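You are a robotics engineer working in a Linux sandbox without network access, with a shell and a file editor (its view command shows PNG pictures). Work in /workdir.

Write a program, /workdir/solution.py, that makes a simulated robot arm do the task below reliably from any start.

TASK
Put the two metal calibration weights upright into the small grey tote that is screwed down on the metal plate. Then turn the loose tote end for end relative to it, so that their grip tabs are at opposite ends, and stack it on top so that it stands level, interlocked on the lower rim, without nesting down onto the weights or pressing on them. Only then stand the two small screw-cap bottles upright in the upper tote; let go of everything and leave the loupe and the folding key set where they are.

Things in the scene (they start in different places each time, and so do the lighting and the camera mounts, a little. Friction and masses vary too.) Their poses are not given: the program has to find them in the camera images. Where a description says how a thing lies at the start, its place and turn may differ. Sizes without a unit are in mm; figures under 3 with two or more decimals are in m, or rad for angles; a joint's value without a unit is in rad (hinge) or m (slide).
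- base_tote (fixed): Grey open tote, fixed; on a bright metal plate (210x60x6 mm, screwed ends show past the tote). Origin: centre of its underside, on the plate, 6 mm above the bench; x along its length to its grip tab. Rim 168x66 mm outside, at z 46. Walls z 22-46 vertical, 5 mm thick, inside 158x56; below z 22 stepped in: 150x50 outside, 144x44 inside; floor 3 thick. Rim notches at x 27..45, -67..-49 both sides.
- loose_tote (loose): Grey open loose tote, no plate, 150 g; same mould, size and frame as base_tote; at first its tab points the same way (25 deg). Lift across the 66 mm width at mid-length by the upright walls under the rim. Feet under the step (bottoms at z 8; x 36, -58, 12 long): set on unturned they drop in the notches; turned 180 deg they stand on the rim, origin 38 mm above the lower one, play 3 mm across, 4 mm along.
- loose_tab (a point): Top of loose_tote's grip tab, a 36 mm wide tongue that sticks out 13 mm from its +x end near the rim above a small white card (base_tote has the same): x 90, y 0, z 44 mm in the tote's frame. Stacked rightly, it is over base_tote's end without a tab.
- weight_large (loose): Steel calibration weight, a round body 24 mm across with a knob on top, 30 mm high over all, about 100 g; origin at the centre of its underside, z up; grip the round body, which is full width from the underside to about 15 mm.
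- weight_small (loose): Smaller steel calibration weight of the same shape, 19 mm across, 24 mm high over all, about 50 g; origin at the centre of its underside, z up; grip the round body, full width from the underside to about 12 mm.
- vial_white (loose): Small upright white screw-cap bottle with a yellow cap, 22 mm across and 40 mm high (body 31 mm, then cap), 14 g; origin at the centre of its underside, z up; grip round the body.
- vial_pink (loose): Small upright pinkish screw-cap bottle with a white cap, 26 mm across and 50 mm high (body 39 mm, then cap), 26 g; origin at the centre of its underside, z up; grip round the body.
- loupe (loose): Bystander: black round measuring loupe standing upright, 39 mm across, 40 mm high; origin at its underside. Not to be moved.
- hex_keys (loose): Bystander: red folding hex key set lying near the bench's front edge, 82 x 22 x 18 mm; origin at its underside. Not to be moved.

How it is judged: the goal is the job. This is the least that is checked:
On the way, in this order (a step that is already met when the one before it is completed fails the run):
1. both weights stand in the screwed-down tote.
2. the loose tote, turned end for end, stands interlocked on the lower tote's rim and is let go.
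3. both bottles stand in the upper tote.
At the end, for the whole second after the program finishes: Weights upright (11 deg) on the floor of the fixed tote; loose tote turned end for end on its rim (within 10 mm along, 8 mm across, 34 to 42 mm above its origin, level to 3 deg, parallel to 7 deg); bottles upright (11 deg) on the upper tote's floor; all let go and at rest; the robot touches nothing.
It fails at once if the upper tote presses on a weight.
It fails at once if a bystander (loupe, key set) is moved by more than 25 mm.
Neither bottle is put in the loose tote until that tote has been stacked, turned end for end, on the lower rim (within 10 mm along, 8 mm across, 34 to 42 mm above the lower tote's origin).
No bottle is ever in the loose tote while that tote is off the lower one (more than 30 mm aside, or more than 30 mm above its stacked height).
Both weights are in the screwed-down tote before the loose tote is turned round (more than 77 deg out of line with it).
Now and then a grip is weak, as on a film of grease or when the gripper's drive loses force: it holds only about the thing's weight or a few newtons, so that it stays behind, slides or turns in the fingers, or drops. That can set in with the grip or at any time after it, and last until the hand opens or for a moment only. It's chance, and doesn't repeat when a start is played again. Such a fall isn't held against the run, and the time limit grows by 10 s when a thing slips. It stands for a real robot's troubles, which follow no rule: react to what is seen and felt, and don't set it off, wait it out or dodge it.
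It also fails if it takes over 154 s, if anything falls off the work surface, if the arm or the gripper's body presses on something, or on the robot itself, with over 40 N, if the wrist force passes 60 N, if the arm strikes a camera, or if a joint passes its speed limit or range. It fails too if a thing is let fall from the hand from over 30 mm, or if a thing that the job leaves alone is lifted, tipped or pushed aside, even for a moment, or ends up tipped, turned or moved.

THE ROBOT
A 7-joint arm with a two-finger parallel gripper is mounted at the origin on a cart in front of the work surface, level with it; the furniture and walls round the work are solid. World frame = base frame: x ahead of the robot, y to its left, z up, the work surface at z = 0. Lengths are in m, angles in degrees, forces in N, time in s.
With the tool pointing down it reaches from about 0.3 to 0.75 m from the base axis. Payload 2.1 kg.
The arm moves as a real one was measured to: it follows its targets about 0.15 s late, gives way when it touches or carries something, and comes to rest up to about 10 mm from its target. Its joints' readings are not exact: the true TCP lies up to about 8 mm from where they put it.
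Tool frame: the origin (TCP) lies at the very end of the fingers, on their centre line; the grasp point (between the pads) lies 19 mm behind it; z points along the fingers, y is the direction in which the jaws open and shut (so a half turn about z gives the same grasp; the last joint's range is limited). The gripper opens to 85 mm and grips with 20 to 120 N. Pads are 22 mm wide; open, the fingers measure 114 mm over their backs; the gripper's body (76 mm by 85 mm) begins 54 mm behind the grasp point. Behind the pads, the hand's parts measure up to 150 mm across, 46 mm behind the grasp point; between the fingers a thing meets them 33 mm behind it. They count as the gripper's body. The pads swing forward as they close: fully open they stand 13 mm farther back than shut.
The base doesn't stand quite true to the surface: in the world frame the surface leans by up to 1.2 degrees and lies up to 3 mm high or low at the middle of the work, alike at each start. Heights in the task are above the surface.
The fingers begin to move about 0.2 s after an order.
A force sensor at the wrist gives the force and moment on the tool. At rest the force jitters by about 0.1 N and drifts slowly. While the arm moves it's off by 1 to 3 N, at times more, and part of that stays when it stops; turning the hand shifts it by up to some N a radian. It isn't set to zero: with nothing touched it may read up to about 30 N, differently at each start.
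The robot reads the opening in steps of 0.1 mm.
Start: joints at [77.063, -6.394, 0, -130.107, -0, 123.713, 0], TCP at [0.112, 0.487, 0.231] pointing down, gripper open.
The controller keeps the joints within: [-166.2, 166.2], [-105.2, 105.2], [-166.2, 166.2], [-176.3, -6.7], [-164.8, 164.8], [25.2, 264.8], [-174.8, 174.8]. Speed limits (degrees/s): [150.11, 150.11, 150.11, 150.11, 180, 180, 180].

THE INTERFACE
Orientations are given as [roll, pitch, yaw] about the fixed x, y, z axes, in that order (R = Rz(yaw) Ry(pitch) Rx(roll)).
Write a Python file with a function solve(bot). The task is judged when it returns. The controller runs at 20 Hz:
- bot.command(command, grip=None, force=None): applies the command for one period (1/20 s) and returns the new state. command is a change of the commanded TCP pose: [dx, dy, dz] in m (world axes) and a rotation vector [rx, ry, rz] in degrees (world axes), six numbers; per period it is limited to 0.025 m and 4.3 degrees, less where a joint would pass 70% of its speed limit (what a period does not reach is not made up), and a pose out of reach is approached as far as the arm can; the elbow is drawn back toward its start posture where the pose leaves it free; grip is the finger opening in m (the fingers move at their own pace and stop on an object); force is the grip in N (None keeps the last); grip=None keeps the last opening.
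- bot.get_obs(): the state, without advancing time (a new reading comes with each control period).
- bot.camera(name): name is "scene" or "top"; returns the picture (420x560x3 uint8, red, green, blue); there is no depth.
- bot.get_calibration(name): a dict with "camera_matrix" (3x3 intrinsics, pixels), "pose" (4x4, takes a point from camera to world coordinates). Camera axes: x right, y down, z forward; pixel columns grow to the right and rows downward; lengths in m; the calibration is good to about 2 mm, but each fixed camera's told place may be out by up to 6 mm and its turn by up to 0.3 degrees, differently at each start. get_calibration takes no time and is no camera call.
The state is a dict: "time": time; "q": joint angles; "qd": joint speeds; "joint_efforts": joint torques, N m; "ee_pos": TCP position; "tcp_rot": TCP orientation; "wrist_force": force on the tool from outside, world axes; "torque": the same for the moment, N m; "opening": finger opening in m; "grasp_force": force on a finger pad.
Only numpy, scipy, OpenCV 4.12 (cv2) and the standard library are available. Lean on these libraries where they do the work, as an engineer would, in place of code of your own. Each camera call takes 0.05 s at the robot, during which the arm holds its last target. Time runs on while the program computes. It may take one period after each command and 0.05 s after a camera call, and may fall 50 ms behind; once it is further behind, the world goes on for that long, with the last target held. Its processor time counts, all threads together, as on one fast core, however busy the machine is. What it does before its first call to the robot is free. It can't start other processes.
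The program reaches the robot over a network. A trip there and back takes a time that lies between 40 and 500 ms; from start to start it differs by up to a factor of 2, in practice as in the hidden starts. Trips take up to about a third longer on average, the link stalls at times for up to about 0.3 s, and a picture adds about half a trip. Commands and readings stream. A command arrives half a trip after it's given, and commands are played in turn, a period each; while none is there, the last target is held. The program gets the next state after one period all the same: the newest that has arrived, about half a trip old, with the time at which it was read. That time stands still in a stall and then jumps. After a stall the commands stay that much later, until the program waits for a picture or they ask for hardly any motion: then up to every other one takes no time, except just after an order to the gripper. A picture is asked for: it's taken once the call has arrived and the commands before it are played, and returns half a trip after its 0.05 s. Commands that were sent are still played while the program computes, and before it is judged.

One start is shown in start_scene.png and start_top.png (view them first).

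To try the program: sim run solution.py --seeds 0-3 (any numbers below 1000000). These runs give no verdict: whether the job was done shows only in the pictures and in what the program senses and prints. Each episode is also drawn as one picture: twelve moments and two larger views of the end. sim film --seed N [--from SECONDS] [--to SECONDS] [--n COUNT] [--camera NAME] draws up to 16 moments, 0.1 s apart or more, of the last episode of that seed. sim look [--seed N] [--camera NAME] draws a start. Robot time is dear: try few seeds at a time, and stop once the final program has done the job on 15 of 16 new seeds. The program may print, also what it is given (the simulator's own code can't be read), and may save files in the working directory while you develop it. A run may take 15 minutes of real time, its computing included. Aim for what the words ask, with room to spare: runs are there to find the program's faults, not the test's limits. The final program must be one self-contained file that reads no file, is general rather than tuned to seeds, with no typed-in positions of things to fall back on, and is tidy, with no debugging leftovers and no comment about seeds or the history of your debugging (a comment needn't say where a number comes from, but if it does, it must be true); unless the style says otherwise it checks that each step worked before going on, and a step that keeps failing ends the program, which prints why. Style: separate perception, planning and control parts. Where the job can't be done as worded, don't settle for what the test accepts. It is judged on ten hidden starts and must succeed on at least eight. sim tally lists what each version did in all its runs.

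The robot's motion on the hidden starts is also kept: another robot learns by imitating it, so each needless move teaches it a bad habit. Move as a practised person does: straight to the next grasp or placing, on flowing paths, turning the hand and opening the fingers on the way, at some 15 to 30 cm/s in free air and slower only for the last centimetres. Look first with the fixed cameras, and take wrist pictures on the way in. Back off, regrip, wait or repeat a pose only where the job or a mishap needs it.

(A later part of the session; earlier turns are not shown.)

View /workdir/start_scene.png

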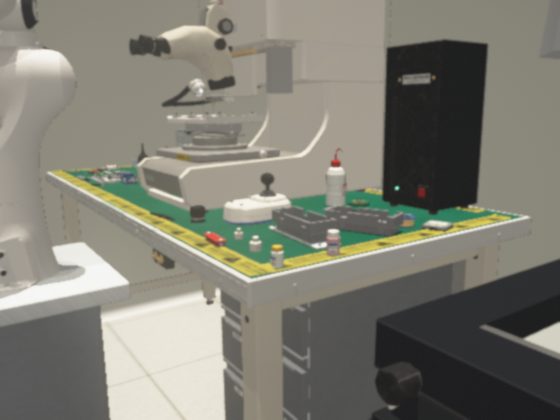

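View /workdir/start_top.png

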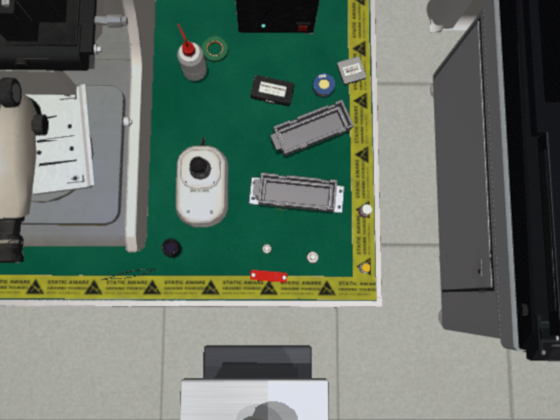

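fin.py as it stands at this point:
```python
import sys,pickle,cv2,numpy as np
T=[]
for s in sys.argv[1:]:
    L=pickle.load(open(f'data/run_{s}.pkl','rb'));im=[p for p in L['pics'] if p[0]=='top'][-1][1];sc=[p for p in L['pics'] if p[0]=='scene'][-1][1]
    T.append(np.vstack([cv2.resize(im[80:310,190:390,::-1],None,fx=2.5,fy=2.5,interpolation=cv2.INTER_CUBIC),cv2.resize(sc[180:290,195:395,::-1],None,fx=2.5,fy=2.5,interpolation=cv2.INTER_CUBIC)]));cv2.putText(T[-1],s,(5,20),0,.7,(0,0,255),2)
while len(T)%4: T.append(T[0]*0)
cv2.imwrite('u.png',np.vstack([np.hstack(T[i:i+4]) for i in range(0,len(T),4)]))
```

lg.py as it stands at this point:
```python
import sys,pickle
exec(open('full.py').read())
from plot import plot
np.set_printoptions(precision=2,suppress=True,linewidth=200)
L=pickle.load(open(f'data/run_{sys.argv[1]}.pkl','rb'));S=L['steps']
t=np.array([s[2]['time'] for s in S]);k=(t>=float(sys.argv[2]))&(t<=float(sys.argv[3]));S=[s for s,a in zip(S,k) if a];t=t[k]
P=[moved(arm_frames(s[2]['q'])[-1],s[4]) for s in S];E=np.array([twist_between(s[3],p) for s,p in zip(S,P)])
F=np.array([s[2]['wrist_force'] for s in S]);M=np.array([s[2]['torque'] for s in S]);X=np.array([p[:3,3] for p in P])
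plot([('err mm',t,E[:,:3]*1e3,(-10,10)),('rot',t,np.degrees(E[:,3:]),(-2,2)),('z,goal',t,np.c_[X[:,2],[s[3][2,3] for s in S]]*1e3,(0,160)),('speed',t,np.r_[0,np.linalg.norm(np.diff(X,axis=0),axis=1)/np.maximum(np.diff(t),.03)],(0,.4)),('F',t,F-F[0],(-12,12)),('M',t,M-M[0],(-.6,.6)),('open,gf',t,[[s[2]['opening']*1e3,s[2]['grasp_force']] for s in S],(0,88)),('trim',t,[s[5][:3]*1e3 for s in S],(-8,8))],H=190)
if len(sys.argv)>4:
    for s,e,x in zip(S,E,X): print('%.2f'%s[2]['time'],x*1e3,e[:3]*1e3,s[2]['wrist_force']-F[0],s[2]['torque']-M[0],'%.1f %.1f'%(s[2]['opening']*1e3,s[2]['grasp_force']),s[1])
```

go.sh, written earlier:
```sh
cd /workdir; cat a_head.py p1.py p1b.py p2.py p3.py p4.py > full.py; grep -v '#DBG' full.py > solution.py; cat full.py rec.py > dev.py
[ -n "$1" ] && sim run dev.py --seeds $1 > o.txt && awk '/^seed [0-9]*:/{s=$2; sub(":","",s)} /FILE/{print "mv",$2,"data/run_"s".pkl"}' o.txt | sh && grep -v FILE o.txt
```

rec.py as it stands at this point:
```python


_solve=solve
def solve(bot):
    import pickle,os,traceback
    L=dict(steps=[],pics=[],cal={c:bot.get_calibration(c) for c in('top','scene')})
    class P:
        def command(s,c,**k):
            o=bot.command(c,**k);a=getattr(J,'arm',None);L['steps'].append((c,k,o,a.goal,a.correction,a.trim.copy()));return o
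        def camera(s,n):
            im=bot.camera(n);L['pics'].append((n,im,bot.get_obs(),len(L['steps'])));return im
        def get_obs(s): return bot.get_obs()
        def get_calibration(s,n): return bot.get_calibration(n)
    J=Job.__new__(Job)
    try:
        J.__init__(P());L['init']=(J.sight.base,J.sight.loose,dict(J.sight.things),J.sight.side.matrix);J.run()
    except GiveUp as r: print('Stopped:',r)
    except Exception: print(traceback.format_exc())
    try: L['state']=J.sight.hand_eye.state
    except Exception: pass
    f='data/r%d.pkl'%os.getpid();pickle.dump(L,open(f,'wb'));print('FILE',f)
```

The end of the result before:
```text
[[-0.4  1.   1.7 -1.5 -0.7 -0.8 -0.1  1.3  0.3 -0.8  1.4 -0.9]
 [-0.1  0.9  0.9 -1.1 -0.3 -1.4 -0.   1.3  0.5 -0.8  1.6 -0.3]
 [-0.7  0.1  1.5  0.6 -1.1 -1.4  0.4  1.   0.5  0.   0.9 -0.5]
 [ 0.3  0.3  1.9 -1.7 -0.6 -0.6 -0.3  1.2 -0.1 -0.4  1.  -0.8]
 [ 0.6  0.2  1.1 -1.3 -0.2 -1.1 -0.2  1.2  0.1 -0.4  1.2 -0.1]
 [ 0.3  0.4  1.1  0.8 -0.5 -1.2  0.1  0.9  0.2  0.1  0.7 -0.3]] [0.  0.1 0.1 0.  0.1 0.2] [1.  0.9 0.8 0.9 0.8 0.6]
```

```bash
cd /workdir; python3 - <<'E'
s=open('rec.py').read()
s=s.replace("    class P:\n        def command(s,c,**k):\n",'''    FAULT=eval(open('fault.txt').read());fault=None
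    for sd,v in FAULT.items():
        if np.allclose(pickle.load(open(f'data/{sd}.pkl','rb'))['top_cal']['pose'],L['cal']['top']['pose']): fault=v
    Z=dict(n=-1,p=None,t=None)
    class P:
        def command(s,c,**k):
            a=J.arm
            if k.get('grip')==0: Z['n']+=1;Z['p']=a.position.copy()
            if fault and Z['n']==fault[0]:
                d=np.linalg.norm((a.position-Z['p'])[:2])
                if Z['t'] is None and dict(lift=a.position[2]>.03,mid=d>.03,over=d>.05 and a.rise<-.06 and abs(c[0])+abs(c[1])<.002)[fault[1]]:
                    Z['t']=0;k=dict(grip=a.opening+.008);print('INJECT',fault,a.state['time']);a.least_squeeze=-1
                elif Z['t'] is not None:
                    Z['t']+=1
                    if Z['t']==4: k=dict(grip=0.0001)
''')
open('rec.py','w').write(s)
E
echo "{12:(0,'mid'),13:(3,'mid'),14:(2,'lift'),15:(4,'over')}" > fault.txt; bash go.sh 12-15 | grep -v -e surprise -e ' at \[' -e '   fit' -e printed;  python3 fin.py 12 13 14 15
```

View /workdir/u.png

```text
seed 12: ran (53.72 s, 2.26 s of it while the program computed)
  peaks (forces smoothed over 0.04 s; joint_speed as a share of its limit): {'wrist_N': 10.84, 'joint_speed': 0.42}
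    7.3 grip 0.0172 30 [ 1.5  0.2 -0.2]
    INJECT (0, 'mid') 7.8583
      8.6 s  weight_small has left the fingers
      refind vial_pink 2.94 [0.447 0.081 0.   ] [0. 0. 1.]
      refind weight_large 2.38 [ 0.579 -0.217  0.   ] [0. 0. 1.]
      refind vial_white 2.72 [0.487 0.037 0.   ] [0. 0. 1.]
      refind weight_small 1.67 [ 0.69  -0.182  0.   ] [0. 0. 1.]
    14.3 grip 0.0173 30 [ 0.8 -0.9  2.7]
    17.7 put -3.4 [ 0.9 -0.3 -3.5]
     18.1 s  weight_small set down and felt on the floor
    20.6 grip 0.0223 30 [ 1.2 -1.5 -0.5]
    23.4 put -0.8 [-1.1  0.  -0.9]
     23.7 s  weight_large set down and felt on the floor
    26.5 grip 0.0652 58 [ 2.3 -0.5 -0.9]
    held [ 1.2 -0.2  0. ] [0. 0. 0. 0. 0. 0.]
    share [0.9 0.2]
    30.8 stack -1.4 [-0.4  0.7 -1.5  1.3  0.6  1.8] [ 50. -12.   0.]
     31.4 s  tote stacked and felt to be seated
    35.0 grip 0.0247 29 [ 2.8 -0.3 -0.6]
    38.2 put -1.3 [ 0.3 -1.  -1.3]
     38.8 s  vial_pink set down and felt on the floor
    42.0 grip 0.0205 30 [ 2.3 -0.2 -0.2]
     42.3 s  weak grip: setting it down to grip again
    45.3 grip 0.0205 31 [ 1.2  0.1 -0.4]
    48.5 put -1.1 [ 0.3  0.4 -1.1]
     49.0 s  vial_white set down and felt on the floor
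      refind vial_pink 1.56 [ 0.685 -0.048  0.047] [0. 0. 1.]
      refind vial_white 0.79 [ 0.677 -0.111  0.047] [0. 0. 1.]
       tote 2516 [ 1.   1.  -1.1 -1.9 -4.6  9.8]
       tote 2516 [ 1.   1.  -1.1 -1.9 -4.6  9.8]
       tote -3100 [-115.6  199.9  -44.     0.     0.  1298.4]
     50.9 s  done: the stack and both bottles are seen in place
seed 13: ran (78.09 s, 3.98 s of it while the program computed)
  peaks (forces smoothed over 0.04 s; joint_speed as a share of its limit): {'wrist_N': 10.3, 'joint_speed': 0.64}
    7.2 grip 0.0184 8 [ 1.9  0.2 -1.2]
      7.3 s  weak grip: setting it down to grip again
    9.7 grip 0.0172 30 [-0.5  1.2  1.6]
    12.8 put 0.9 [-0.2  0.1  0.8]
     13.2 s  weight_small set down and felt on the floor
    16.1 grip 0.0225 30 [ 2.9 -1.7  0.2]
    18.9 put -0.2 [ 1.  -0.4 -3.5]
     19.3 s  weight_large set down and felt on the floor
    22.7 grip 0.0652 59 [ 2.8  0.  -1.4]
    INJECT (3, 'mid') 23.2583
     24.1 s  the tote has left the fingers
       tote -2068 [   2.8    1.8   -9.9 -109.8  -32.3  -34.8]
       tote -2418 [-72.  -12.   43.  -34.2  91.3 255.3]
       tote 6373 [-135.4  -42.9  -44.     0.     0.   351. ]
    30.5 grip 0.0652 59 [ 0.1 -0.2 -2.3]
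    held [ 2.3 -0.9  0.2] [0. 0. 0. 0. 0. 0.]
    share [1.7 0.3]
    34.7 stack -1.1 [ 0.2 -0.  -1.2  2.2 -0.8 -0.2] [ 15. -19.   0.]
     35.2 s  tote stacked and felt to be seated
    38.7 grip 0.0247 30 [ 1.2 -0.6 -1. ]
    41.9 put -1.5 [ 0.3 -0.7 -1.6]
     42.4 s  vial_pink set down and felt on the floor
    45.6 grip 0.0 0 [ 1.4 -0.1 -0.4]
     45.6 s  the fingers closed to 0.0 mm, not 22 mm
      refind vial_pink 1.53 [ 0.694 -0.068  0.047] [0. 0. 1.]
      refind vial_white 4.55 [0.461 0.095 0.011] [ 0.42 -0.91  0.  ]
     47.8 s  vial_white lies on its side: standing it up
    51.9 grip 0.0392 37 [ 0.9 -0.3 -2.1]
    59.1 grip 0.0205 32 [ 1.6  0.1 -0.4]
      refind vial_pink 1.54 [ 0.694 -0.068  0.047] [0. 0. 1.]
      refind vial_white 2.65 [ 0.477 -0.032  0.   ] [0. 0. 1.]
    69.7 grip 0.0206 30 [ 2.3  0.3 -1.2]
    72.9 put -1.9 [ 0.2 -0.2 -1.9]
     73.4 s  vial_white set down and felt on the floor
      refind vial_pink 1.46 [ 0.694 -0.068  0.047] [0. 0. 1.]
      refind vial_white 0.62 [ 0.688 -0.132  0.047] [0. 0. 1.]
       tote 2691 [ 1.8  2.  -1.3 -1.3  1.6  1.4]
       tote 2691 [ 1.8  2.  -1.3 -1.3  1.6  1.4]
       tote -2712 [-119.3  221.5  -44.     0.     0.  1247.2]
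     75.1 s  done: the stack and both bottles are seen in place
seed 14: ran (54.99 s, 2.59 s of it while the program computed)
  peaks (forces smoothed over 0.04 s; joint_speed as a share of its limit): {'wrist_N': 12.26, 'joint_speed': 0.46}
    6.4 grip 0.0172 30 [ 1.5  0.1 -0.9]
    9.3 put -1.6 [-0.2 -0.3 -1.5]
      9.7 s  weight_small set down and felt on the floor
    13.2 grip 0.0225 29 [ 2.7 -0.7 -0.9]
    16.6 put -1.5 [-0.8  0.  -1.6]
     17.2 s  weight_large set down and felt on the floor
    20.1 grip 0.0652 59 [ 3.5 -0.5  0.4]
    INJECT (2, 'lift') 20.275
     21.1 s  the tote has left the fingers
       tote -1732 [   4.7    2.4  -14.8 -107.1 -131.   -26.9]
       tote 2473 [-195.4  -51.7   42.7 -121.8 -143.1  886.2]
       tote 5701 [-204.2  -52.   -44.     0.     0.   884. ]
    27.4 grip 0.0652 59 [ 1.2  0.7 -1.1]
    held [ 1.4 -0.3  0.2] [0. 0. 0. 0. 0. 0.]
    share [1.2 0.1]
    31.6 stack -2.0 [-0.2  1.1 -2.1  0.3 -0.1  0.8] [  2. -24.   0.]
     32.0 s  tote stacked and felt to be seated
    35.4 grip 0.0249 30 [ 0.7 -0.9 -1.2]
     35.8 s  weak grip: setting it down to grip again
    39.8 grip 0.0249 30 [ 1.1  0.2 -0.6]
    43.1 put -1.7 [ 0.3 -0.4 -1.8]
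     43.5 s  vial_pink set down and felt on the floor
    47.0 grip 0.0206 30 [ 2.2 -0.3  0.1]
    50.2 put -0.6 [ 0.4  0.6 -0.7]
     50.6 s  vial_white set down and felt on the floor
      refind vial_pink 1.36 [ 0.69  -0.044  0.047] [0. 0. 1.]
      refind vial_white 0.96 [ 0.699 -0.108  0.047] [0. 0. 1.]
       tote 2564 [ 0.6  2.6 -1.9  1.6  3.6 16.7]
       tote 2564 [ 0.6  2.6 -1.9  1.6  3.6 16.7]
       tote -2755 [-130.4  199.6  -44.     0.     0.  1033.1]
     52.3 s  done: the stack and both bottles are seen in place
seed 15: ran (43.08 s, 2.2 s of it while the program computed)
  peaks (forces smoothed over 0.04 s; joint_speed as a share of its limit): {'wrist_N': 15.82, 'joint_speed': 0.52}
    6.4 grip 0.0172 30 [ 1.1  0.7 -0.3]
    8.9 put -0.6 [ 0.4 -0.1 -0.6]
      9.5 s  weight_small set down and felt on the floor
    12.4 grip 0.0225 30 [ 2.8 -0.7 -0.6]
    14.8 put -0.8 [-0.3 -0.2 -0.9]
     15.2 s  weight_large set down and felt on the floor
    18.4 grip 0.0652 60 [ 2.9 -1.3  0.5]
    held [ 0.9 -0.1  1. ] [0. 0. 0. 0. 0. 0.]
    share [0.7 0.1]
    21.9 stack -0.8 [ 0.9 -0.4 -0.9 -0.1 -0.   0.7] [-72.  -5.   0.]
     22.3 s  tote stacked and felt to be seated
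    25.3 grip 0.0205 31 [ 1.9 -0.2 -0.7]
    28.3 put -1.4 [ 0.4 -0.1 -1.4]
     28.7 s  vial_white set down and felt on the floor
    31.6 grip 0.0247 30 [ 1.5 -0.7 -0.8]
    INJECT (4, 'over') 33.1917
    33.9 put 23.5 [ 4.7 -0.9 23. ]
     34.5 s  vial_pink set down, but not as expected
      refind vial_white 1.07 [ 0.585 -0.071  0.047] [0. 0. 1.]
      refind vial_pink 1.64 [ 0.59  -0.131  0.047] [0. 0. 1.]
      refind vial_pink 1.6 [ 0.59  -0.131  0.047] [0. 0. 1.]
      refind vial_white 1.07 [ 0.586 -0.071  0.047] [0. 0. 1.]
       tote 2740 [ 1.4  0.7 -1.6  7.  -0.3  6.6]
       tote 2740 [ 1.4  0.7 -1.6  7.  -0.3  6.6]
       tote -2836 [  -16.3   219.8   -44.     -0.     -0.  -1929.7]
     40.1 s  done: the stack and both bottles are seen in place
seed 12 drawn, picture: /workdir/pics/film_65_12.png
seed 13 drawn, picture: /workdir/pics/film_65_13.png
seed 14 drawn, picture: /workdir/pics/film_65_14.png
seed 15 drawn, picture: /workdir/pics/film_65_15.png
4 run
```

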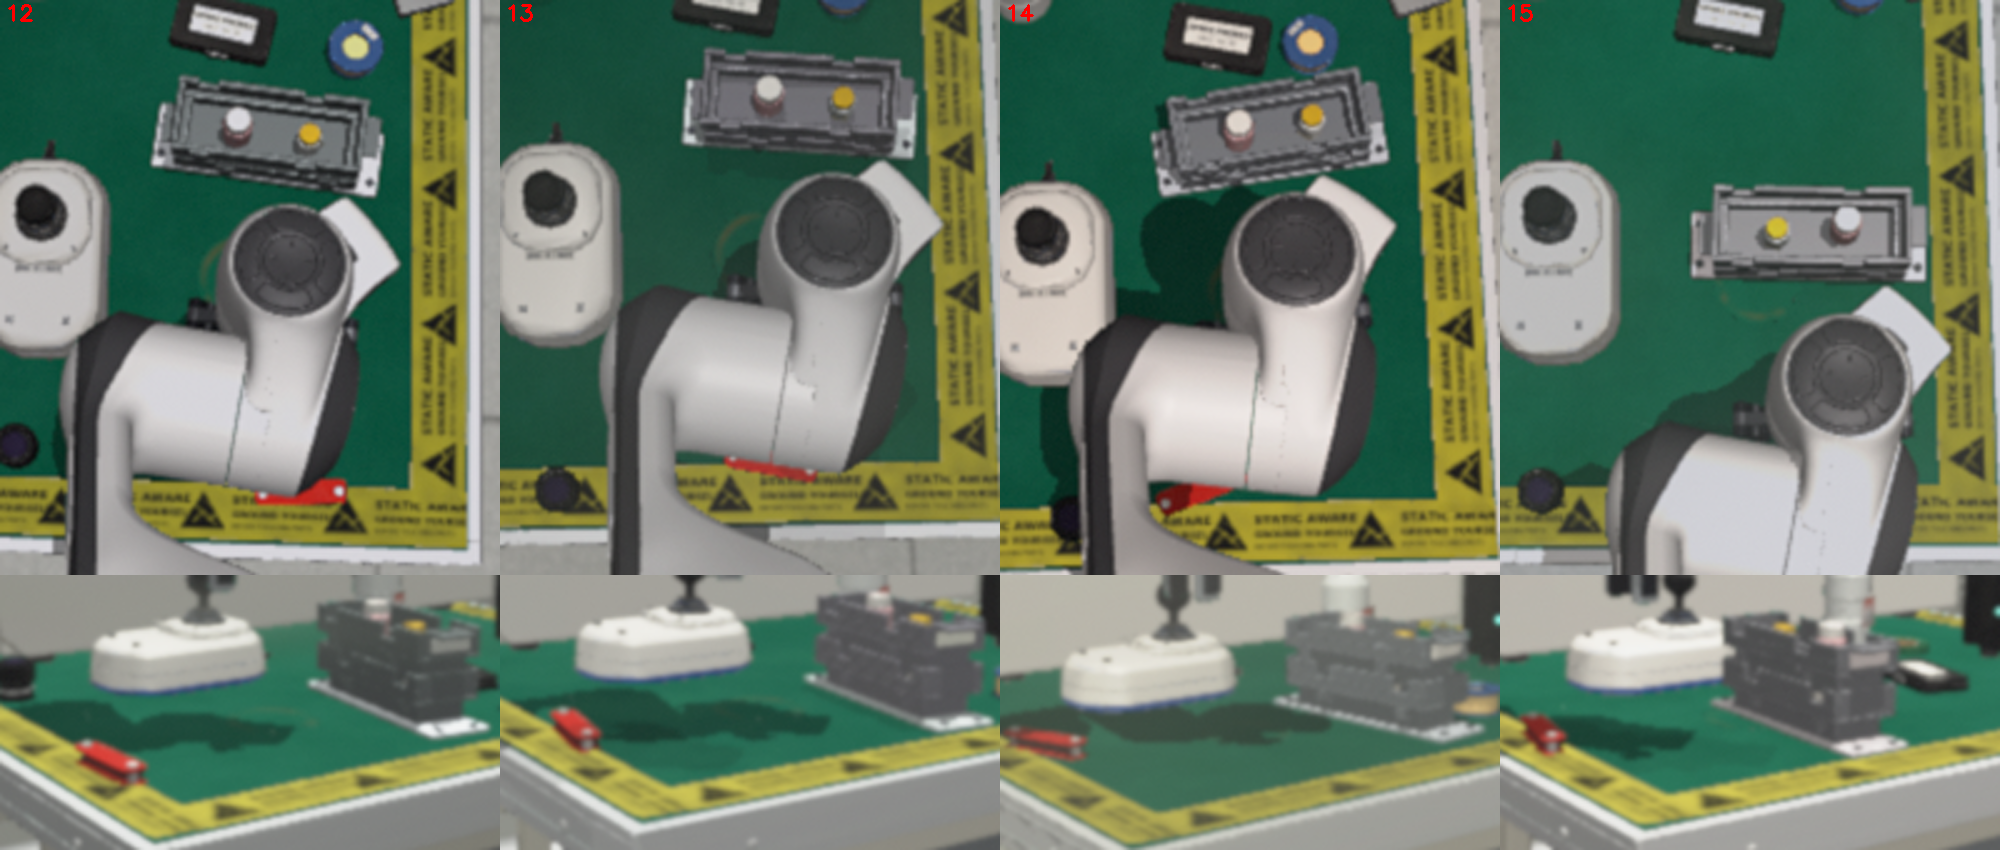

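```bash
cd /workdir; export OPENBLAS_NUM_THREADS=1; python3 - <<'E'
import pickle,cv2,numpy as np
L=pickle.load(open('data/run_13.pkl','rb'));print({k:v[:3,3].round(3) for k,v in L['init'][2].items()})
T=[]
for n,im,o,i in L['pics']:
    if n=='scene':
        a=cv2.resize(im[150:290,170:400,::-1],None,fx=2,fy=2,interpolation=cv2.INTER_CUBIC);cv2.putText(a,'%.1f'%o['time'],(5,20),0,.7,(0,0,255),2);T.append(a)
cv2.imwrite('t.png',np.vstack([np.hstack(T[i:i+4]) for i in range(0,12,4)]))
E
sim film --seed 13 --from 42.5 --to 46 --n 16 --camera scene; python3 lg.py 13 40 70; cp t.png u.png; python3 - <<'E'
import pickle,cv2,numpy as np
L=pickle.load(open('/workdir/data/run_13.pkl','rb'))
T=[]
for n,im,o,i in L['pics']:
    if n=='scene':
        a=cv2.resize(im[150:290,170:400,::-1],None,fx=2,fy=2,interpolation=cv2.INTER_CUBIC);cv2.putText(a,'%.1f'%o['time'],(5,20),0,.7,(0,0,255),2);T.append(a)
cv2.imwrite('/workdir/t.png',np.vstack([np.hstack(T[i:i+4]) for i in range(0,len(T)-3,4)]))
E
```

View /workdir/t.png

```text
{'vial_pink': array([ 0.455, -0.011,  0.   ]), 'weight_small': array([ 0.405, -0.22 ,  0.   ]), 'weight_large': array([ 0.591, -0.133,  0.   ]), 'vial_white': array([ 0.535, -0.061,  0.   ])}
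picture: /workdir/pics/part_0_13.png
```

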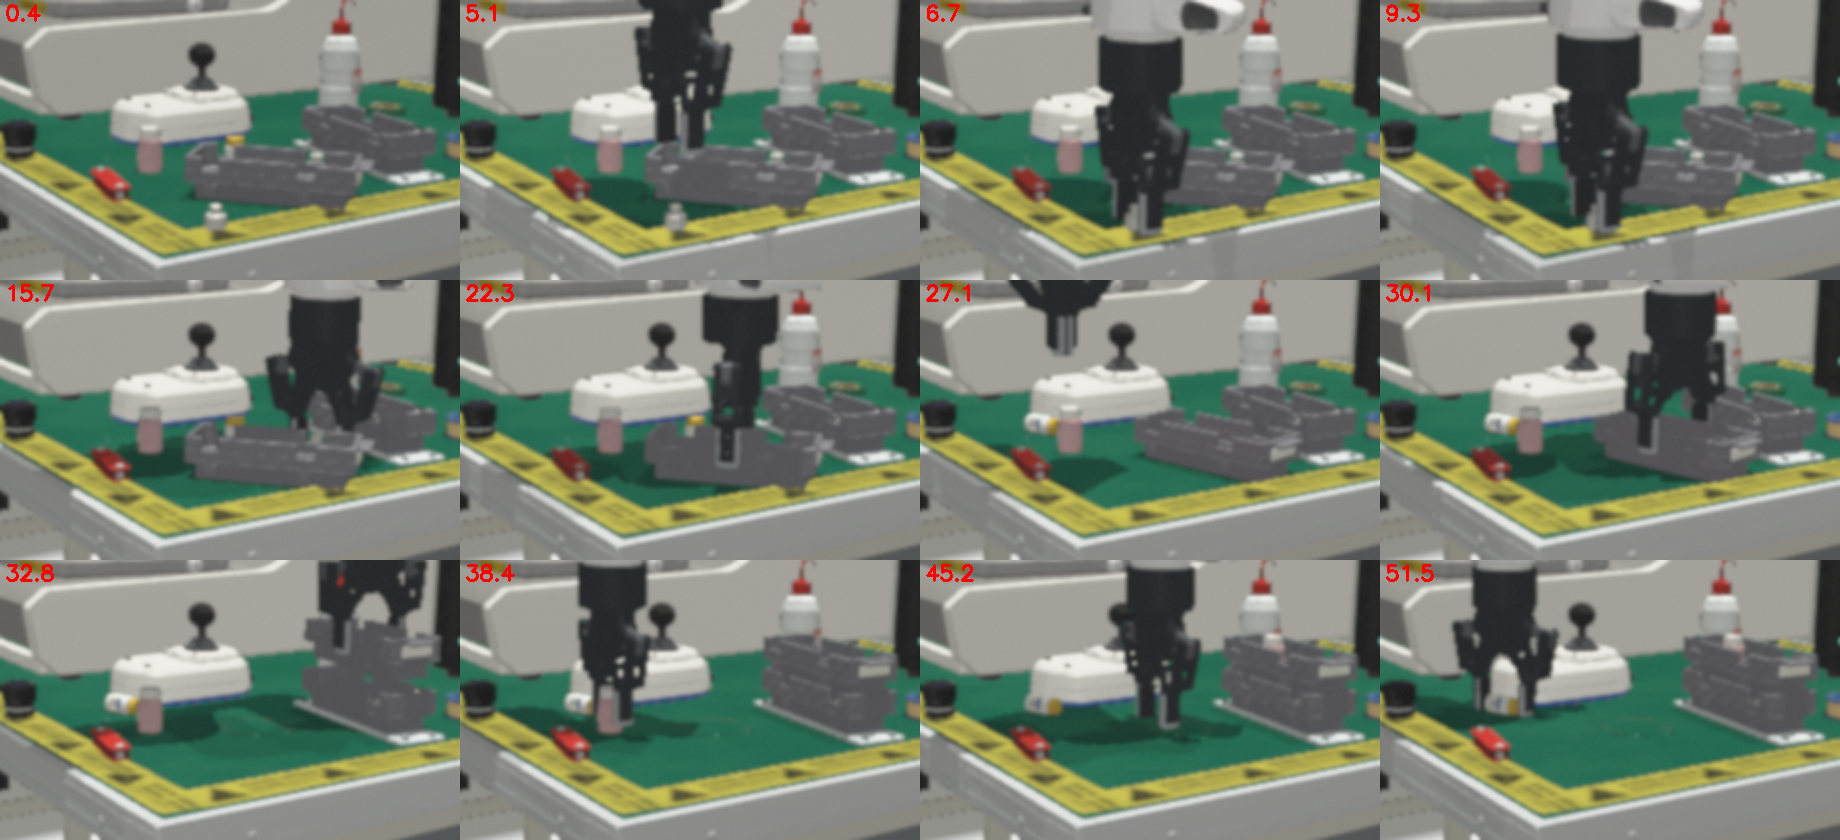

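```bash
cd /workdir && cat go.sh fault.txt && cat a_head.py p1b.py p4.py
```

```bash
cd /workdir && cat p1.py
```

```bash
cd /workdir && cat p2.py p3.py; cat rec.py
```

```text
cd /workdir; cat a_head.py p1.py p1b.py p2.py p3.py p4.py > full.py; grep -v '#DBG' full.py > solution.py; cat full.py rec.py > dev.py
[ -n "$1" ] && sim run dev.py --seeds $1 > o.txt && awk '/^seed [0-9]*:/{s=$2; sub(":","",s)} /FILE/{print "mv",$2,"data/run_"s".pkl"}' o.txt | sh && grep -v FILE o.txt
{12:(0,'mid'),13:(3,'mid'),14:(2,'lift'),15:(4,'over')}
"""Weights into the fixed tote, the loose tote stacked on it end for end, bottles into the upper tote.

Perception fits solid models to the two fixed cameras and keeps the arm's readings
in line with them; planning picks grasps, places and heights; control flies the
hand along those with friction compensation and guarded touch-downs.
"""


class Sight:
    """What is known about the scene, and the pictures that keep it up to date."""

    def __init__(self, bot):
        self.bot = bot
        self.top, self.side = (Camera(bot.get_calibration(name)) for name in ("top", "scene"))
        self.top_before, self.side_before = bot.camera("top"), bot.camera("scene")
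        self.base, self.loose = find_totes(self.top, self.top_before)
        totes = [(BASE_TOTE, self.base), (LOOSE_TOTE, self.loose)]
        self.things, self.white = find_things(self.top, self.top_before, self.outlines(self.top, totes))
        self.at_start = totes + self.solids(self.things)
        self.side.matrix[:2, 2] += side_view_shift(self.side, self.side_before, self.at_start)
        self.clutter, self.inland = find_clutter(self.top, self.top_before, self.at_start)
        self.hand_eye = HandEye()

    @property
    def stacked(self):
        along, across, height = apply(np.linalg.inv(self.base), self.loose[:3, 3])
        return (abs(along) < 7 * MM and abs(across) < 6 * MM and abs(height - STACK_RISE) < 4.5 * MM
                and tilt_of(self.loose) < np.radians(3)
                and abs(wrap(yaw_of(self.loose) - yaw_of(self.base) - np.pi)) < np.radians(5))

    def solids(self, names):
        return [(KINDS[name].solid, self.things[name]) for name in names]

    def outlines(self, camera, solids):
        masks = [camera.outline(apply(pose, solid.points), self.top_before.shape) for solid, pose in solids]
        return np.any(masks + [np.zeros(self.top_before.shape[:2], bool)], 0)

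    def tote_under(self, point):
        return next((tote for tote in (self.loose, self.base) if is_over(tote, point)), None)

    def snap(self, name):
        """A picture and the robot's state that goes with it."""
        return self.bot.camera(name), self.bot.get_obs()

    def snap_from_top(self):
        """A picture from above and the mask of the arm in it."""
        picture, state = self.snap("top")
        return picture, arm_outline(self.top, picture.shape, self.hand_eye.true_frames(state["q"]))

    def watch_hand(self):
        """Correct the hand's pose from both cameras; returns whether both saw it, and the side picture."""
        (side, early), (top, late) = self.snap("scene"), self.snap("top")
        from_top = self.hand_eye.see_cap(self.top, top, late["q"], 0.05 * hand_speed(late))
        from_side = self.hand_eye.see_hand(self.side, side, self.side_before, early["q"], early["opening"],
                                           0.05 * hand_speed(early))
        return from_top and from_side, side, early

    def held_tote(self, in_hand):
        """The carried tote's pose in the tool frame.  The jaws fix it sideways; the side camera gives the rest."""
        _, picture, state = self.watch_hand()
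        hand = self.hand_eye.true_frames(state["q"])[-1]
        pose = hand @ in_hand
        fingers = Patch(self.side, picture, hand_solid(state["opening"]), hand)
        hidden = np.zeros(picture.shape[:2], bool)
        hidden[fingers.window] = ndimage.binary_dilation(fingers.silhouette(hand) > 0.1)
        patch = Patch(self.side, picture, LOOSE_TOTE, pose, self.without_loose_things(self.side), hidden, margin=14)
        along, across, up = pose[:3, :3].T
        directions = MM * np.array([[*along, 0, 0, 0], [*up, 0, 0, 0], [0, 0, 0, *(across / 0.07)]])
        slips = [moved(pose, (0, -sag, pitch) @ directions) for sag in (0, 7, 14, 21) for pitch in (0, -9, 9)]
        start = min(slips, key=lambda slip: patch.misfit(slip, tolerance=25))
        pose, amounts = fit([patch], start, directions, (40, 30, 20, 15, 12, 12), stiffness=(100, 1000, 1000))
        print('held',np.round(amounts,1),np.round(twist_between(slips[0],start)*1e3))#DBG
        if abs(amounts[0]) < 10:
            # Along and across look alike from the side, so a small offset is shared out by how likely each is.
            seen_as = self.side.across(pose[:3, 3])[0] @ np.c_[along, across]
            variances = np.square([2.6, 0.9])
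            share = variances * seen_as * seen_as[0] / (variances @ seen_as ** 2 + 0.3)
            pose = moved(pose, np.r_[np.c_[along, across] @ (share - (1, 0)) * amounts[0] * MM, 0, 0, 0])
            print('share',np.round(share*amounts[0],1))#DBG
        return np.linalg.inv(hand) @ pose

    def without_loose_things(self, camera, keep_tote=False):
        """A camera's first picture with the loose things painted out."""
        gone = self.outlines(camera, self.at_start[2 if keep_tote else 1:])
        gone = ndimage.binary_dilation(gone, iterations=2)
        if camera is self.side:
            gone &= ~self.outlines(camera, self.at_start[:1])
        before = self.top_before if camera is self.top else self.side_before
        return cv2.inpaint(before, np.uint8(gone), 2, cv2.INPAINT_TELEA)

    def refind_tote(self):
        """Look for the loose tote, on the bench or on the fixed one; returns whether it was found."""
        (side, _), (top, hidden) = self.snap("scene"), self.snap_from_top()
        background = self.without_loose_things(self.top)
        starts = [stacked_pose(self.base), self.loose]
        for _, x, y, yaw in tote_candidates(Plan(self.top, top, 0.030, 4 * MM), 0.086):
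            if np.hypot(x - self.base[0, 3], y - self.base[1, 3]) > 0.06:
                starts.append(fit_tote(self.top, top, LOOSE_TOTE, x, y, yaw, 0.0))
        side_background = self.without_loose_things(self.side)
        options = []
        for start in starts:
            patches = [Patch(self.top, top, LOOSE_TOTE, start, background, hidden, margin=14),
                       Patch(self.side, side, LOOSE_TOTE, start, side_background, margin=14)]
            pose = fit(patches[:1], start, ON_BENCH, (50, 50, 40, 30, 20, 15))[0]
            if start[2, 3] > 5 * MM:
                pose = fit(patches, pose, np.vstack([SHIFTS, TURNS]), (50, 50, 40, 40, 30, 30, 20, 15, 12, 12))[0]
            options.append((sum(patch.gain(pose) for patch in patches), pose))
            print('   tote',round(options[-1][0]),np.round(twist_between(stacked_pose(self.base),pose)*1e3,1))#DBG
        gain, pose = max(options, key=lambda option: option[0])
        if gain > 600:
            self.loose = pose
        return gain > 600

    def refind(self, names, lost=None):
        """Look where the named things are now; returns the names of those that were not seen."""
        picture, hidden = self.snap_from_top()
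        background = self.without_loose_things(self.top, keep_tote=self.loose is self.at_start[1][1])
        if self.loose is not self.at_start[1][1]:
            patch = Patch(self.top, picture, LOOSE_TOTE, self.loose, background, hidden)
            patch.compare(self.loose, 12)
            background[patch.window] = patch.draw(self.loose)
        plan = Plan(self.top, picture, 0.020, 2 * MM)
        paler = np.clip((picture.astype(float) - background)[..., ::2].sum(2), 0, None)
        disc = np.hypot(*plan.offsets(0.012)) < 0.011
        missing = []
        for name in sorted(names, key=lambda name: name == lost):
            kind = KINDS[name]
            others = [n for n in self.things if n not in (name, lost, *missing) and not self.is_covered(n)]
            ignored = hidden | ndimage.binary_dilation(self.outlines(self.top, self.solids(others)))

            def fit_at(point):
                tote = self.tote_under(point)
                ground = np.r_[point[:2], 0 if tote is None else tote[2, 3] + FLOOR]
                return fit_thing(self.top, picture, background, ignored, kind, ground, self.white)

            options = [fit_at(middle_of(kind, self.things[name]))]
            if name == lost or options[0][0] < SEEN:
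                response = plan.respond(plan.sample(paler * ~ignored), disc / disc.sum())
                peaks = np.argwhere((response == ndimage.maximum_filter(response, 17)) & (response > 30))
                for peak in sorted(map(tuple, peaks), key=lambda p: -response[p])[:3]:
                    tote = self.tote_under(plan.points[peak])
                    height = kind.diameter + (0 if tote is None else tote[2, 3])
                    options.append(fit_at(self.top.on_plane(plan.pixels[peak], height)))
            gain, pose = max(options, key=lambda option: option[0])
            print('  refind',name,round(gain,2),np.round(pose[:3,3],3),np.round(pose[:3,2],2))#DBG
            if gain > SEEN and not (self.outlines(self.top, [(kind.solid, pose)]) & hidden).any():
                self.things[name] = pose
            else:
                missing.append(name)
        return missing

    def is_covered(self, name):
        """Whether a thing is out of sight under the upper tote."""
        place = self.things[name][:3, 3]
        return self.loose[2, 3] > place[2] and is_over(self.loose, place)


# --------------------------------------------------------------------------
# The job
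# --------------------------------------------------------------------------

THING_FORCE, TOTE_FORCE = 30, 50


class Job:
    def __init__(self, bot):
        self.sight = Sight(bot)
        self.arm = Arm(bot, self.sight.hand_eye)
        self.hand_seen = False

    def say(self, text):
        print(f"{self.arm.state['time']:5.1f} s  {text}")

    def run(self):
        sight = self.sight
        self.fill(WEIGHTS, sight.base, 26 * MM)
        self.stack()
        for _ in range(3):
            self.fill(BOTTLES, sight.loose, 29 * MM)
            self.look(sight.loose[:3, 3], lambda: sight.refind(BOTTLES))
            if all(self.stands_in(name, sight.loose) for name in BOTTLES):
                if not (sight.refind_tote() and sight.stacked):
                    raise GiveUp("the upper tote no longer stands on the lower one's rim")
                self.say("done: the stack and both bottles are seen in place")
                return
        raise GiveUp("the bottles do not stay upright in the upper tote")

    # Moves that all steps share

    def travel(self, place, yaw, lean=np.eye(3), opening=None, load=None, below=0.0, go_on=False):
        """Fly to above a place; a load hangs `below` under the TCP.  Returns the height aimed at."""
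        arm, points = self.arm, obstacles(self.sight, load)
        radius = 0.11 if load == "loose_tote" else 0.06
        leave, highest, arrive = (height_over(points, a, b, radius) + below for a, b in (
            (arm.position, arm.position), (arm.position, place), (place, place)))
        height = max(arrive + 8 * MM, place[2])
        cruise = max(highest + (0.028 if load else 0.02), height)
        arm.fly(np.r_[place[:2], height], yaw, lean, max(leave, highest - 0.02), cruise, opening, go_on)
        return height

    def reach(self, grasp):
        """Bring the open hand above a grasp; the first time, stop there to see where it really is."""
        arm = self.arm
        if self.hand_seen:
            self.travel(grasp.tcp, grasp.yaw, grasp.lean, grasp.opening, go_on=True)
            return
        hover = np.r_[grasp.tcp[:2], max(TALLEST + 0.024, grasp.tcp[2] + 0.05)]
        hover[2] = self.travel(hover, grasp.yaw, grasp.lean, grasp.opening)
        for lift in (0, 0.03, 0.06):
            arm.settle(hover[2] + lift, 5 * MM)
            self.hand_seen = self.sight.watch_hand()[0]
            if self.hand_seen:
                arm.read(arm.bot.get_obs())
                if np.linalg.norm(twist_between(arm.pose, arm.goal)[:2]) > 8 * MM:
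                    arm.settle(hover[2], 6 * MM)
                return
        raise GiveUp("the cameras do not find the hand")

    def close_on(self, grasp, force, least_width=None):
        """Lower the open hand and close it; returns whether it holds what was expected."""
        arm = self.arm
        touch = arm.lower(grasp.tcp[2], 0.11)
        if touch and touch.height > grasp.tcp[2] + 6 * MM:
            self.say("the fingers met something on the way down")
            self.hand_seen = False
            return False
        print(f"{arm.state['time']:.1f} at", np.round(twist_between(arm.pose,arm.goal)*1e3,1))#DBG
        arm.grip(0.0, force)
        arm.step(touching=True)
        self.sight.watch_hand()
        arm.wait_for_fingers(lambda still: still and arm.opening < grasp.opening - 2 * MM)
        print(f"{arm.state['time']:.1f} grip", round(arm.opening,4), round(arm.state['grasp_force']), np.round(arm.pose[:3,3]*1e3-grasp.tcp*1e3,1))#DBG
        if (least_width or grasp.width) - 3.5 * MM < arm.opening < grasp.width + 2.5 * MM:
            return True
        self.say(f"the fingers closed to {arm.opening / MM:.1f} mm, not {grasp.width / MM:.0f} mm")
        self.release(grasp.opening)
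        return False

    def release(self, opening):
        arm, held = self.arm, self.arm.opening
        arm.watch_grip()
        arm.payload = 0.0
        arm.grip(opening)
        arm.wait_for_fingers(lambda still: arm.opening > (held + opening) / 2)

    def take(self, grasp, force, carry_off, least_width=None):
        """Grasp and call carry_off; a grip that goes weak in the lift is set down and taken anew.

        Returns whether the thing was carried off.
        """
        arm = self.arm
        self.reach(grasp)
        for _ in range(3):
            if not self.close_on(grasp, force, least_width):
                return False
            arm.watch_grip(arm.opening - 8 * MM if grasp.width == TOTE_WIDTH else 4 * MM, 0.75 * force)
            try:
                carry_off()
                return True
            except WeakGrip:
                self.say("weak grip: setting it down to grip again")
                arm.lower(grasp.tcp[2] + 3 * MM, 0.05, until_touch=True)
                self.release(grasp.opening)
                arm.settle(max(arm.position[2], grasp.tcp[2]), 3 * MM)
        return False

    def look(self, place, search):
        """Draw back until the cameras see a place; search() returns the names of what it misses."""
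        arm = self.arm
        for spot in (viewpoint(self.sight.top, place), LOOKOUT):
            yaw = np.clip(arm.yaw, -1.4, 1.9) if spot is LOOKOUT else arm.yaw
            arm.settle(self.travel(spot, yaw), 0.01)
            missing = search()
            if not missing:
                return
        raise GiveUp(f"cannot find {' and '.join(missing)}")

    # Weights and bottles

    def stands_in(self, name, tote):
        pose = self.sight.things[name]
        return not is_lying(pose) and is_over(tote, pose[:3, 3]) and abs(pose[2, 3] - tote[2, 3] - FLOOR) < 8 * MM

    def is_put(self, name, names, tote):
        """Whether a thing stands in the tote and leaves room for the other one."""
        off_centre = abs(apply(np.linalg.inv(tote), self.sight.things[name][:3, 3])[0]) > 12 * MM
        return self.stands_in(name, tote) and (off_centre or all(self.stands_in(n, tote) for n in names))

    def fill(self, names, tote, spacing):
        """Stand two things in a tote, looking afresh whenever a step did not go as it should."""
        sight, arm = self.sight, self.arm
        order = plan_order(sight, names, tote, spacing, arm.position)
        for _ in range(9):
            to_do = [(name, x) for name, x in order if not self.is_put(name, names, tote)]
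            if not to_do:
                return
            name, x = to_do[0]
            start = sight.things[name][:3, 3]
            try:
                if is_lying(sight.things[name]):
                    self.stand_up(name)
                elif self.put(name, *plan_place(sight, name, tote, x)):
                    continue
            except Dropped:
                self.say(f"{name} has left the fingers")
            in_view = [n for n in sight.things if not sight.is_covered(n)]
            self.look(min(start, arm.position, key=lambda p: p[0]) - (0.03, 0, 0),
                      lambda: {name} & set(sight.refind(in_view, lost=name)))
        raise GiveUp(f"{name} could not be stood in its tote")

    def put(self, name, place, yaw):
        """Carry a standing thing to its place; returns whether touch confirms that it stands there."""
        sight, arm, kind = self.sight, self.arm, KINDS[name]
        start, grasp = sight.things[name][:3, 3], plan_pick(sight, name, arm.yaw, yaw)
        below = grasp.tcp[2] - start[2]
        if not self.take(grasp, THING_FORCE, lambda: self.travel(place, yaw, load=name, below=below, go_on=True)):
            return False
        by_its_top = arm.opening < kind.diameter - 3.5 * MM
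        touch = arm.lower(place[2] + below, 0.03 if by_its_top else 0.08, until_touch=True)
        excess = touch.height - place[2] - below if touch else -np.inf
        print(f"{arm.state['time']:.1f} put", round(excess*1e3,1), np.round((arm.pose[:3,3]-place-(0,0,below))*1e3,1))#DBG
        if excess > kind.height - kind.grip_height + 2 * MM:
            self.say(f"{name} met something above the floor: taking it back")
            place, self.hand_seen = start, False
            self.travel(place, grasp.yaw, load=name, below=kind.height, go_on=True)
            arm.lower(place[2] + below, 0.03, until_touch=True)
        self.release(kind.diameter + RELEASE_MARGIN)
        sight.things[name] = flat_pose(*place)
        felt = abs(excess) < 4 * MM and not by_its_top
        self.say(f"{name} set down" + (" and felt on the floor" if felt else ", but not as expected"))
        return felt

    def stand_up(self, name):
        """Lay a fallen thing on a free spot, take it with the hand leaning one way and stand it up leaning the other."""
        sight, arm, kind = self.sight, self.arm, KINDS[name]
        self.say(f"{name} lies on its side: standing it up")
        pose = sight.things[name]
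        grasp = plan_lying_pick(sight, name, arm.yaw)
        heading, lying, standing = plan_righting(sight, name, grasp.yaw)
        held_at = max(6 * MM, kind.grip_height + 2 * MM)  # from the underside, in the leaning grasps
        middle = lying.tips * (1, 1, 0) + turn("z", heading)[:, 0] * (kind.height / 2 - held_at)

        def lay_down():
            axis = np.arctan2(pose[1, 2], pose[0, 2]) - grasp.yaw
            endwise = arm.opening > kind.diameter + 1.5 * MM
            options = np.array([-0.5, 0.5] if endwise else [0, 1]) * np.pi
            axis = min(options, key=lambda option: abs(wrap(option - axis)))
            yaw = min(reachable_yaws(heading - axis, middle, 2 * np.pi), default=None, key=lambda y: abs(y - arm.yaw))
            if yaw is None:
                yaw = np.clip(wrap(heading - axis), *(np.arctan2(middle[1], middle[0]) + (-WRIST_RANGE, WRIST_RANGE)))
            place = middle - turn("z", heading)[:, 0] * (0 if endwise else 0.1 * kind.height)
            self.travel(place, yaw, load=name, below=5 * MM, go_on=True)

        if not self.take(grasp, THING_FORCE, lay_down, least_width=kind.diameter):
            return
        arm.lower(4 * MM, 0.08, until_touch=True)
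        self.release(arm.opening + PICK_MARGIN)
        sight.things[name] = lying_pose(kind, middle, heading)
        if not self.take(lying, THING_FORCE, lambda: arm.fly(
                standing.tcp + (0, 0, 0.03), standing.yaw, standing.lean, 0.03, 0.045, go_on=True)):
            return
        arm.lower(max(held_at, 8 * MM), 0.05, until_touch=True)
        self.release(lying.opening)
        sight.things[name] = flat_pose(*standing.tips[:2])

    # The loose tote

    def stack(self):
        sight, arm = self.sight, self.arm
        for _ in range(4):
            try:
                if self.set_on_base():
                    return
            except Dropped:
                self.say("the tote has left the fingers")
                sight.loose = self.arm.pose @ self.in_hand
            self.look(min(sight.loose[:3, 3], sight.base[:3, 3], key=lambda p: p[0]) - (0.07, 0, 0),
                      lambda: [] if sight.refind_tote() else ["the loose tote"])
            if sight.stacked:
                self.say("the tote is seen standing on the rim")
                sight.loose = flat_pose(*sight.loose[:2, 3], PLATE + STACK_RISE, yaw_of(sight.loose))
                return
            if tilt_of(sight.loose) > np.radians(30):
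                raise GiveUp("the loose tote has fallen over")
        raise GiveUp("the loose tote could not be stacked")

    def set_on_base(self):
        """Stack the loose tote end for end; returns whether touch confirms that it is seated."""
        sight, arm = self.sight, self.arm
        grasp, end_yaw = plan_tote_grasp(sight, arm.yaw)
        stack = stacked_pose(sight.base)
        self.in_hand = np.linalg.inv(hand_pose(grasp.tcp, grasp.yaw, grasp.lean)) @ sight.loose

        def carry_over():
            self.in_hand[:3, 3] = apply(np.linalg.inv(arm.pose), sight.loose[:3, 3]) * (1, 0, 1)
            hover = (stack @ np.linalg.inv(self.in_hand))[:3, 3] + (0, 0, 0.022)
            arm.payload = 1.5
            arm.settle(self.travel(hover, end_yaw, load="loose_tote", below=self.in_hand[2, 3]), 3 * MM)

        if not self.take(grasp, TOTE_FORCE, carry_over):
            return False
        self.in_hand = sight.held_tote(self.in_hand)
        hand = stack @ np.linalg.inv(self.in_hand)
        for attempt in range(6):
            arm.aim(hand)
            if attempt or np.linalg.norm(twist_between(arm.pose, arm.goal) * (1, 1, 0, 0.2, 0.2, 0.2)) > 5 * MM:
                arm.settle(hand[2, 3] + 13 * MM, 1.2 * MM)
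            touch = arm.lower(hand[2, 3], CREEP, until_touch=True)
            excess = touch.height - hand[2, 3] if touch else -np.inf
            print(f"{arm.state['time']:.1f} stack", round(excess*1e3,1),np.round(twist_between(hand,arm.pose)*1e3,1),None if touch is None else np.round(touch.offset()@stack[:3,:3]*1e3))#DBG
            if excess < 4 * MM:
                break
            self.say("the tote caught on the rim: shifting away from the contact")
            along, across, _ = touch.offset() @ stack[:3, :3]
            shift = -2.2 * MM * np.clip([along / 0.07, across / 0.015, 0], -1, 1)
            hand = moved(hand, np.r_[stack[:3, :3] @ shift, 0, 0, 0])
        self.release(TOTE_WIDTH + 14 * MM)
        felt = abs(excess) < 4 * MM
        sight.loose = stack if felt else arm.pose @ self.in_hand
        self.say("tote stacked and felt to be seated" if felt else "tote set down, but not as expected")
        return felt


def solve(bot):
    try:
        Job(bot).run()
    except GiveUp as reason:
        print(f"Stopped: {reason}")
```

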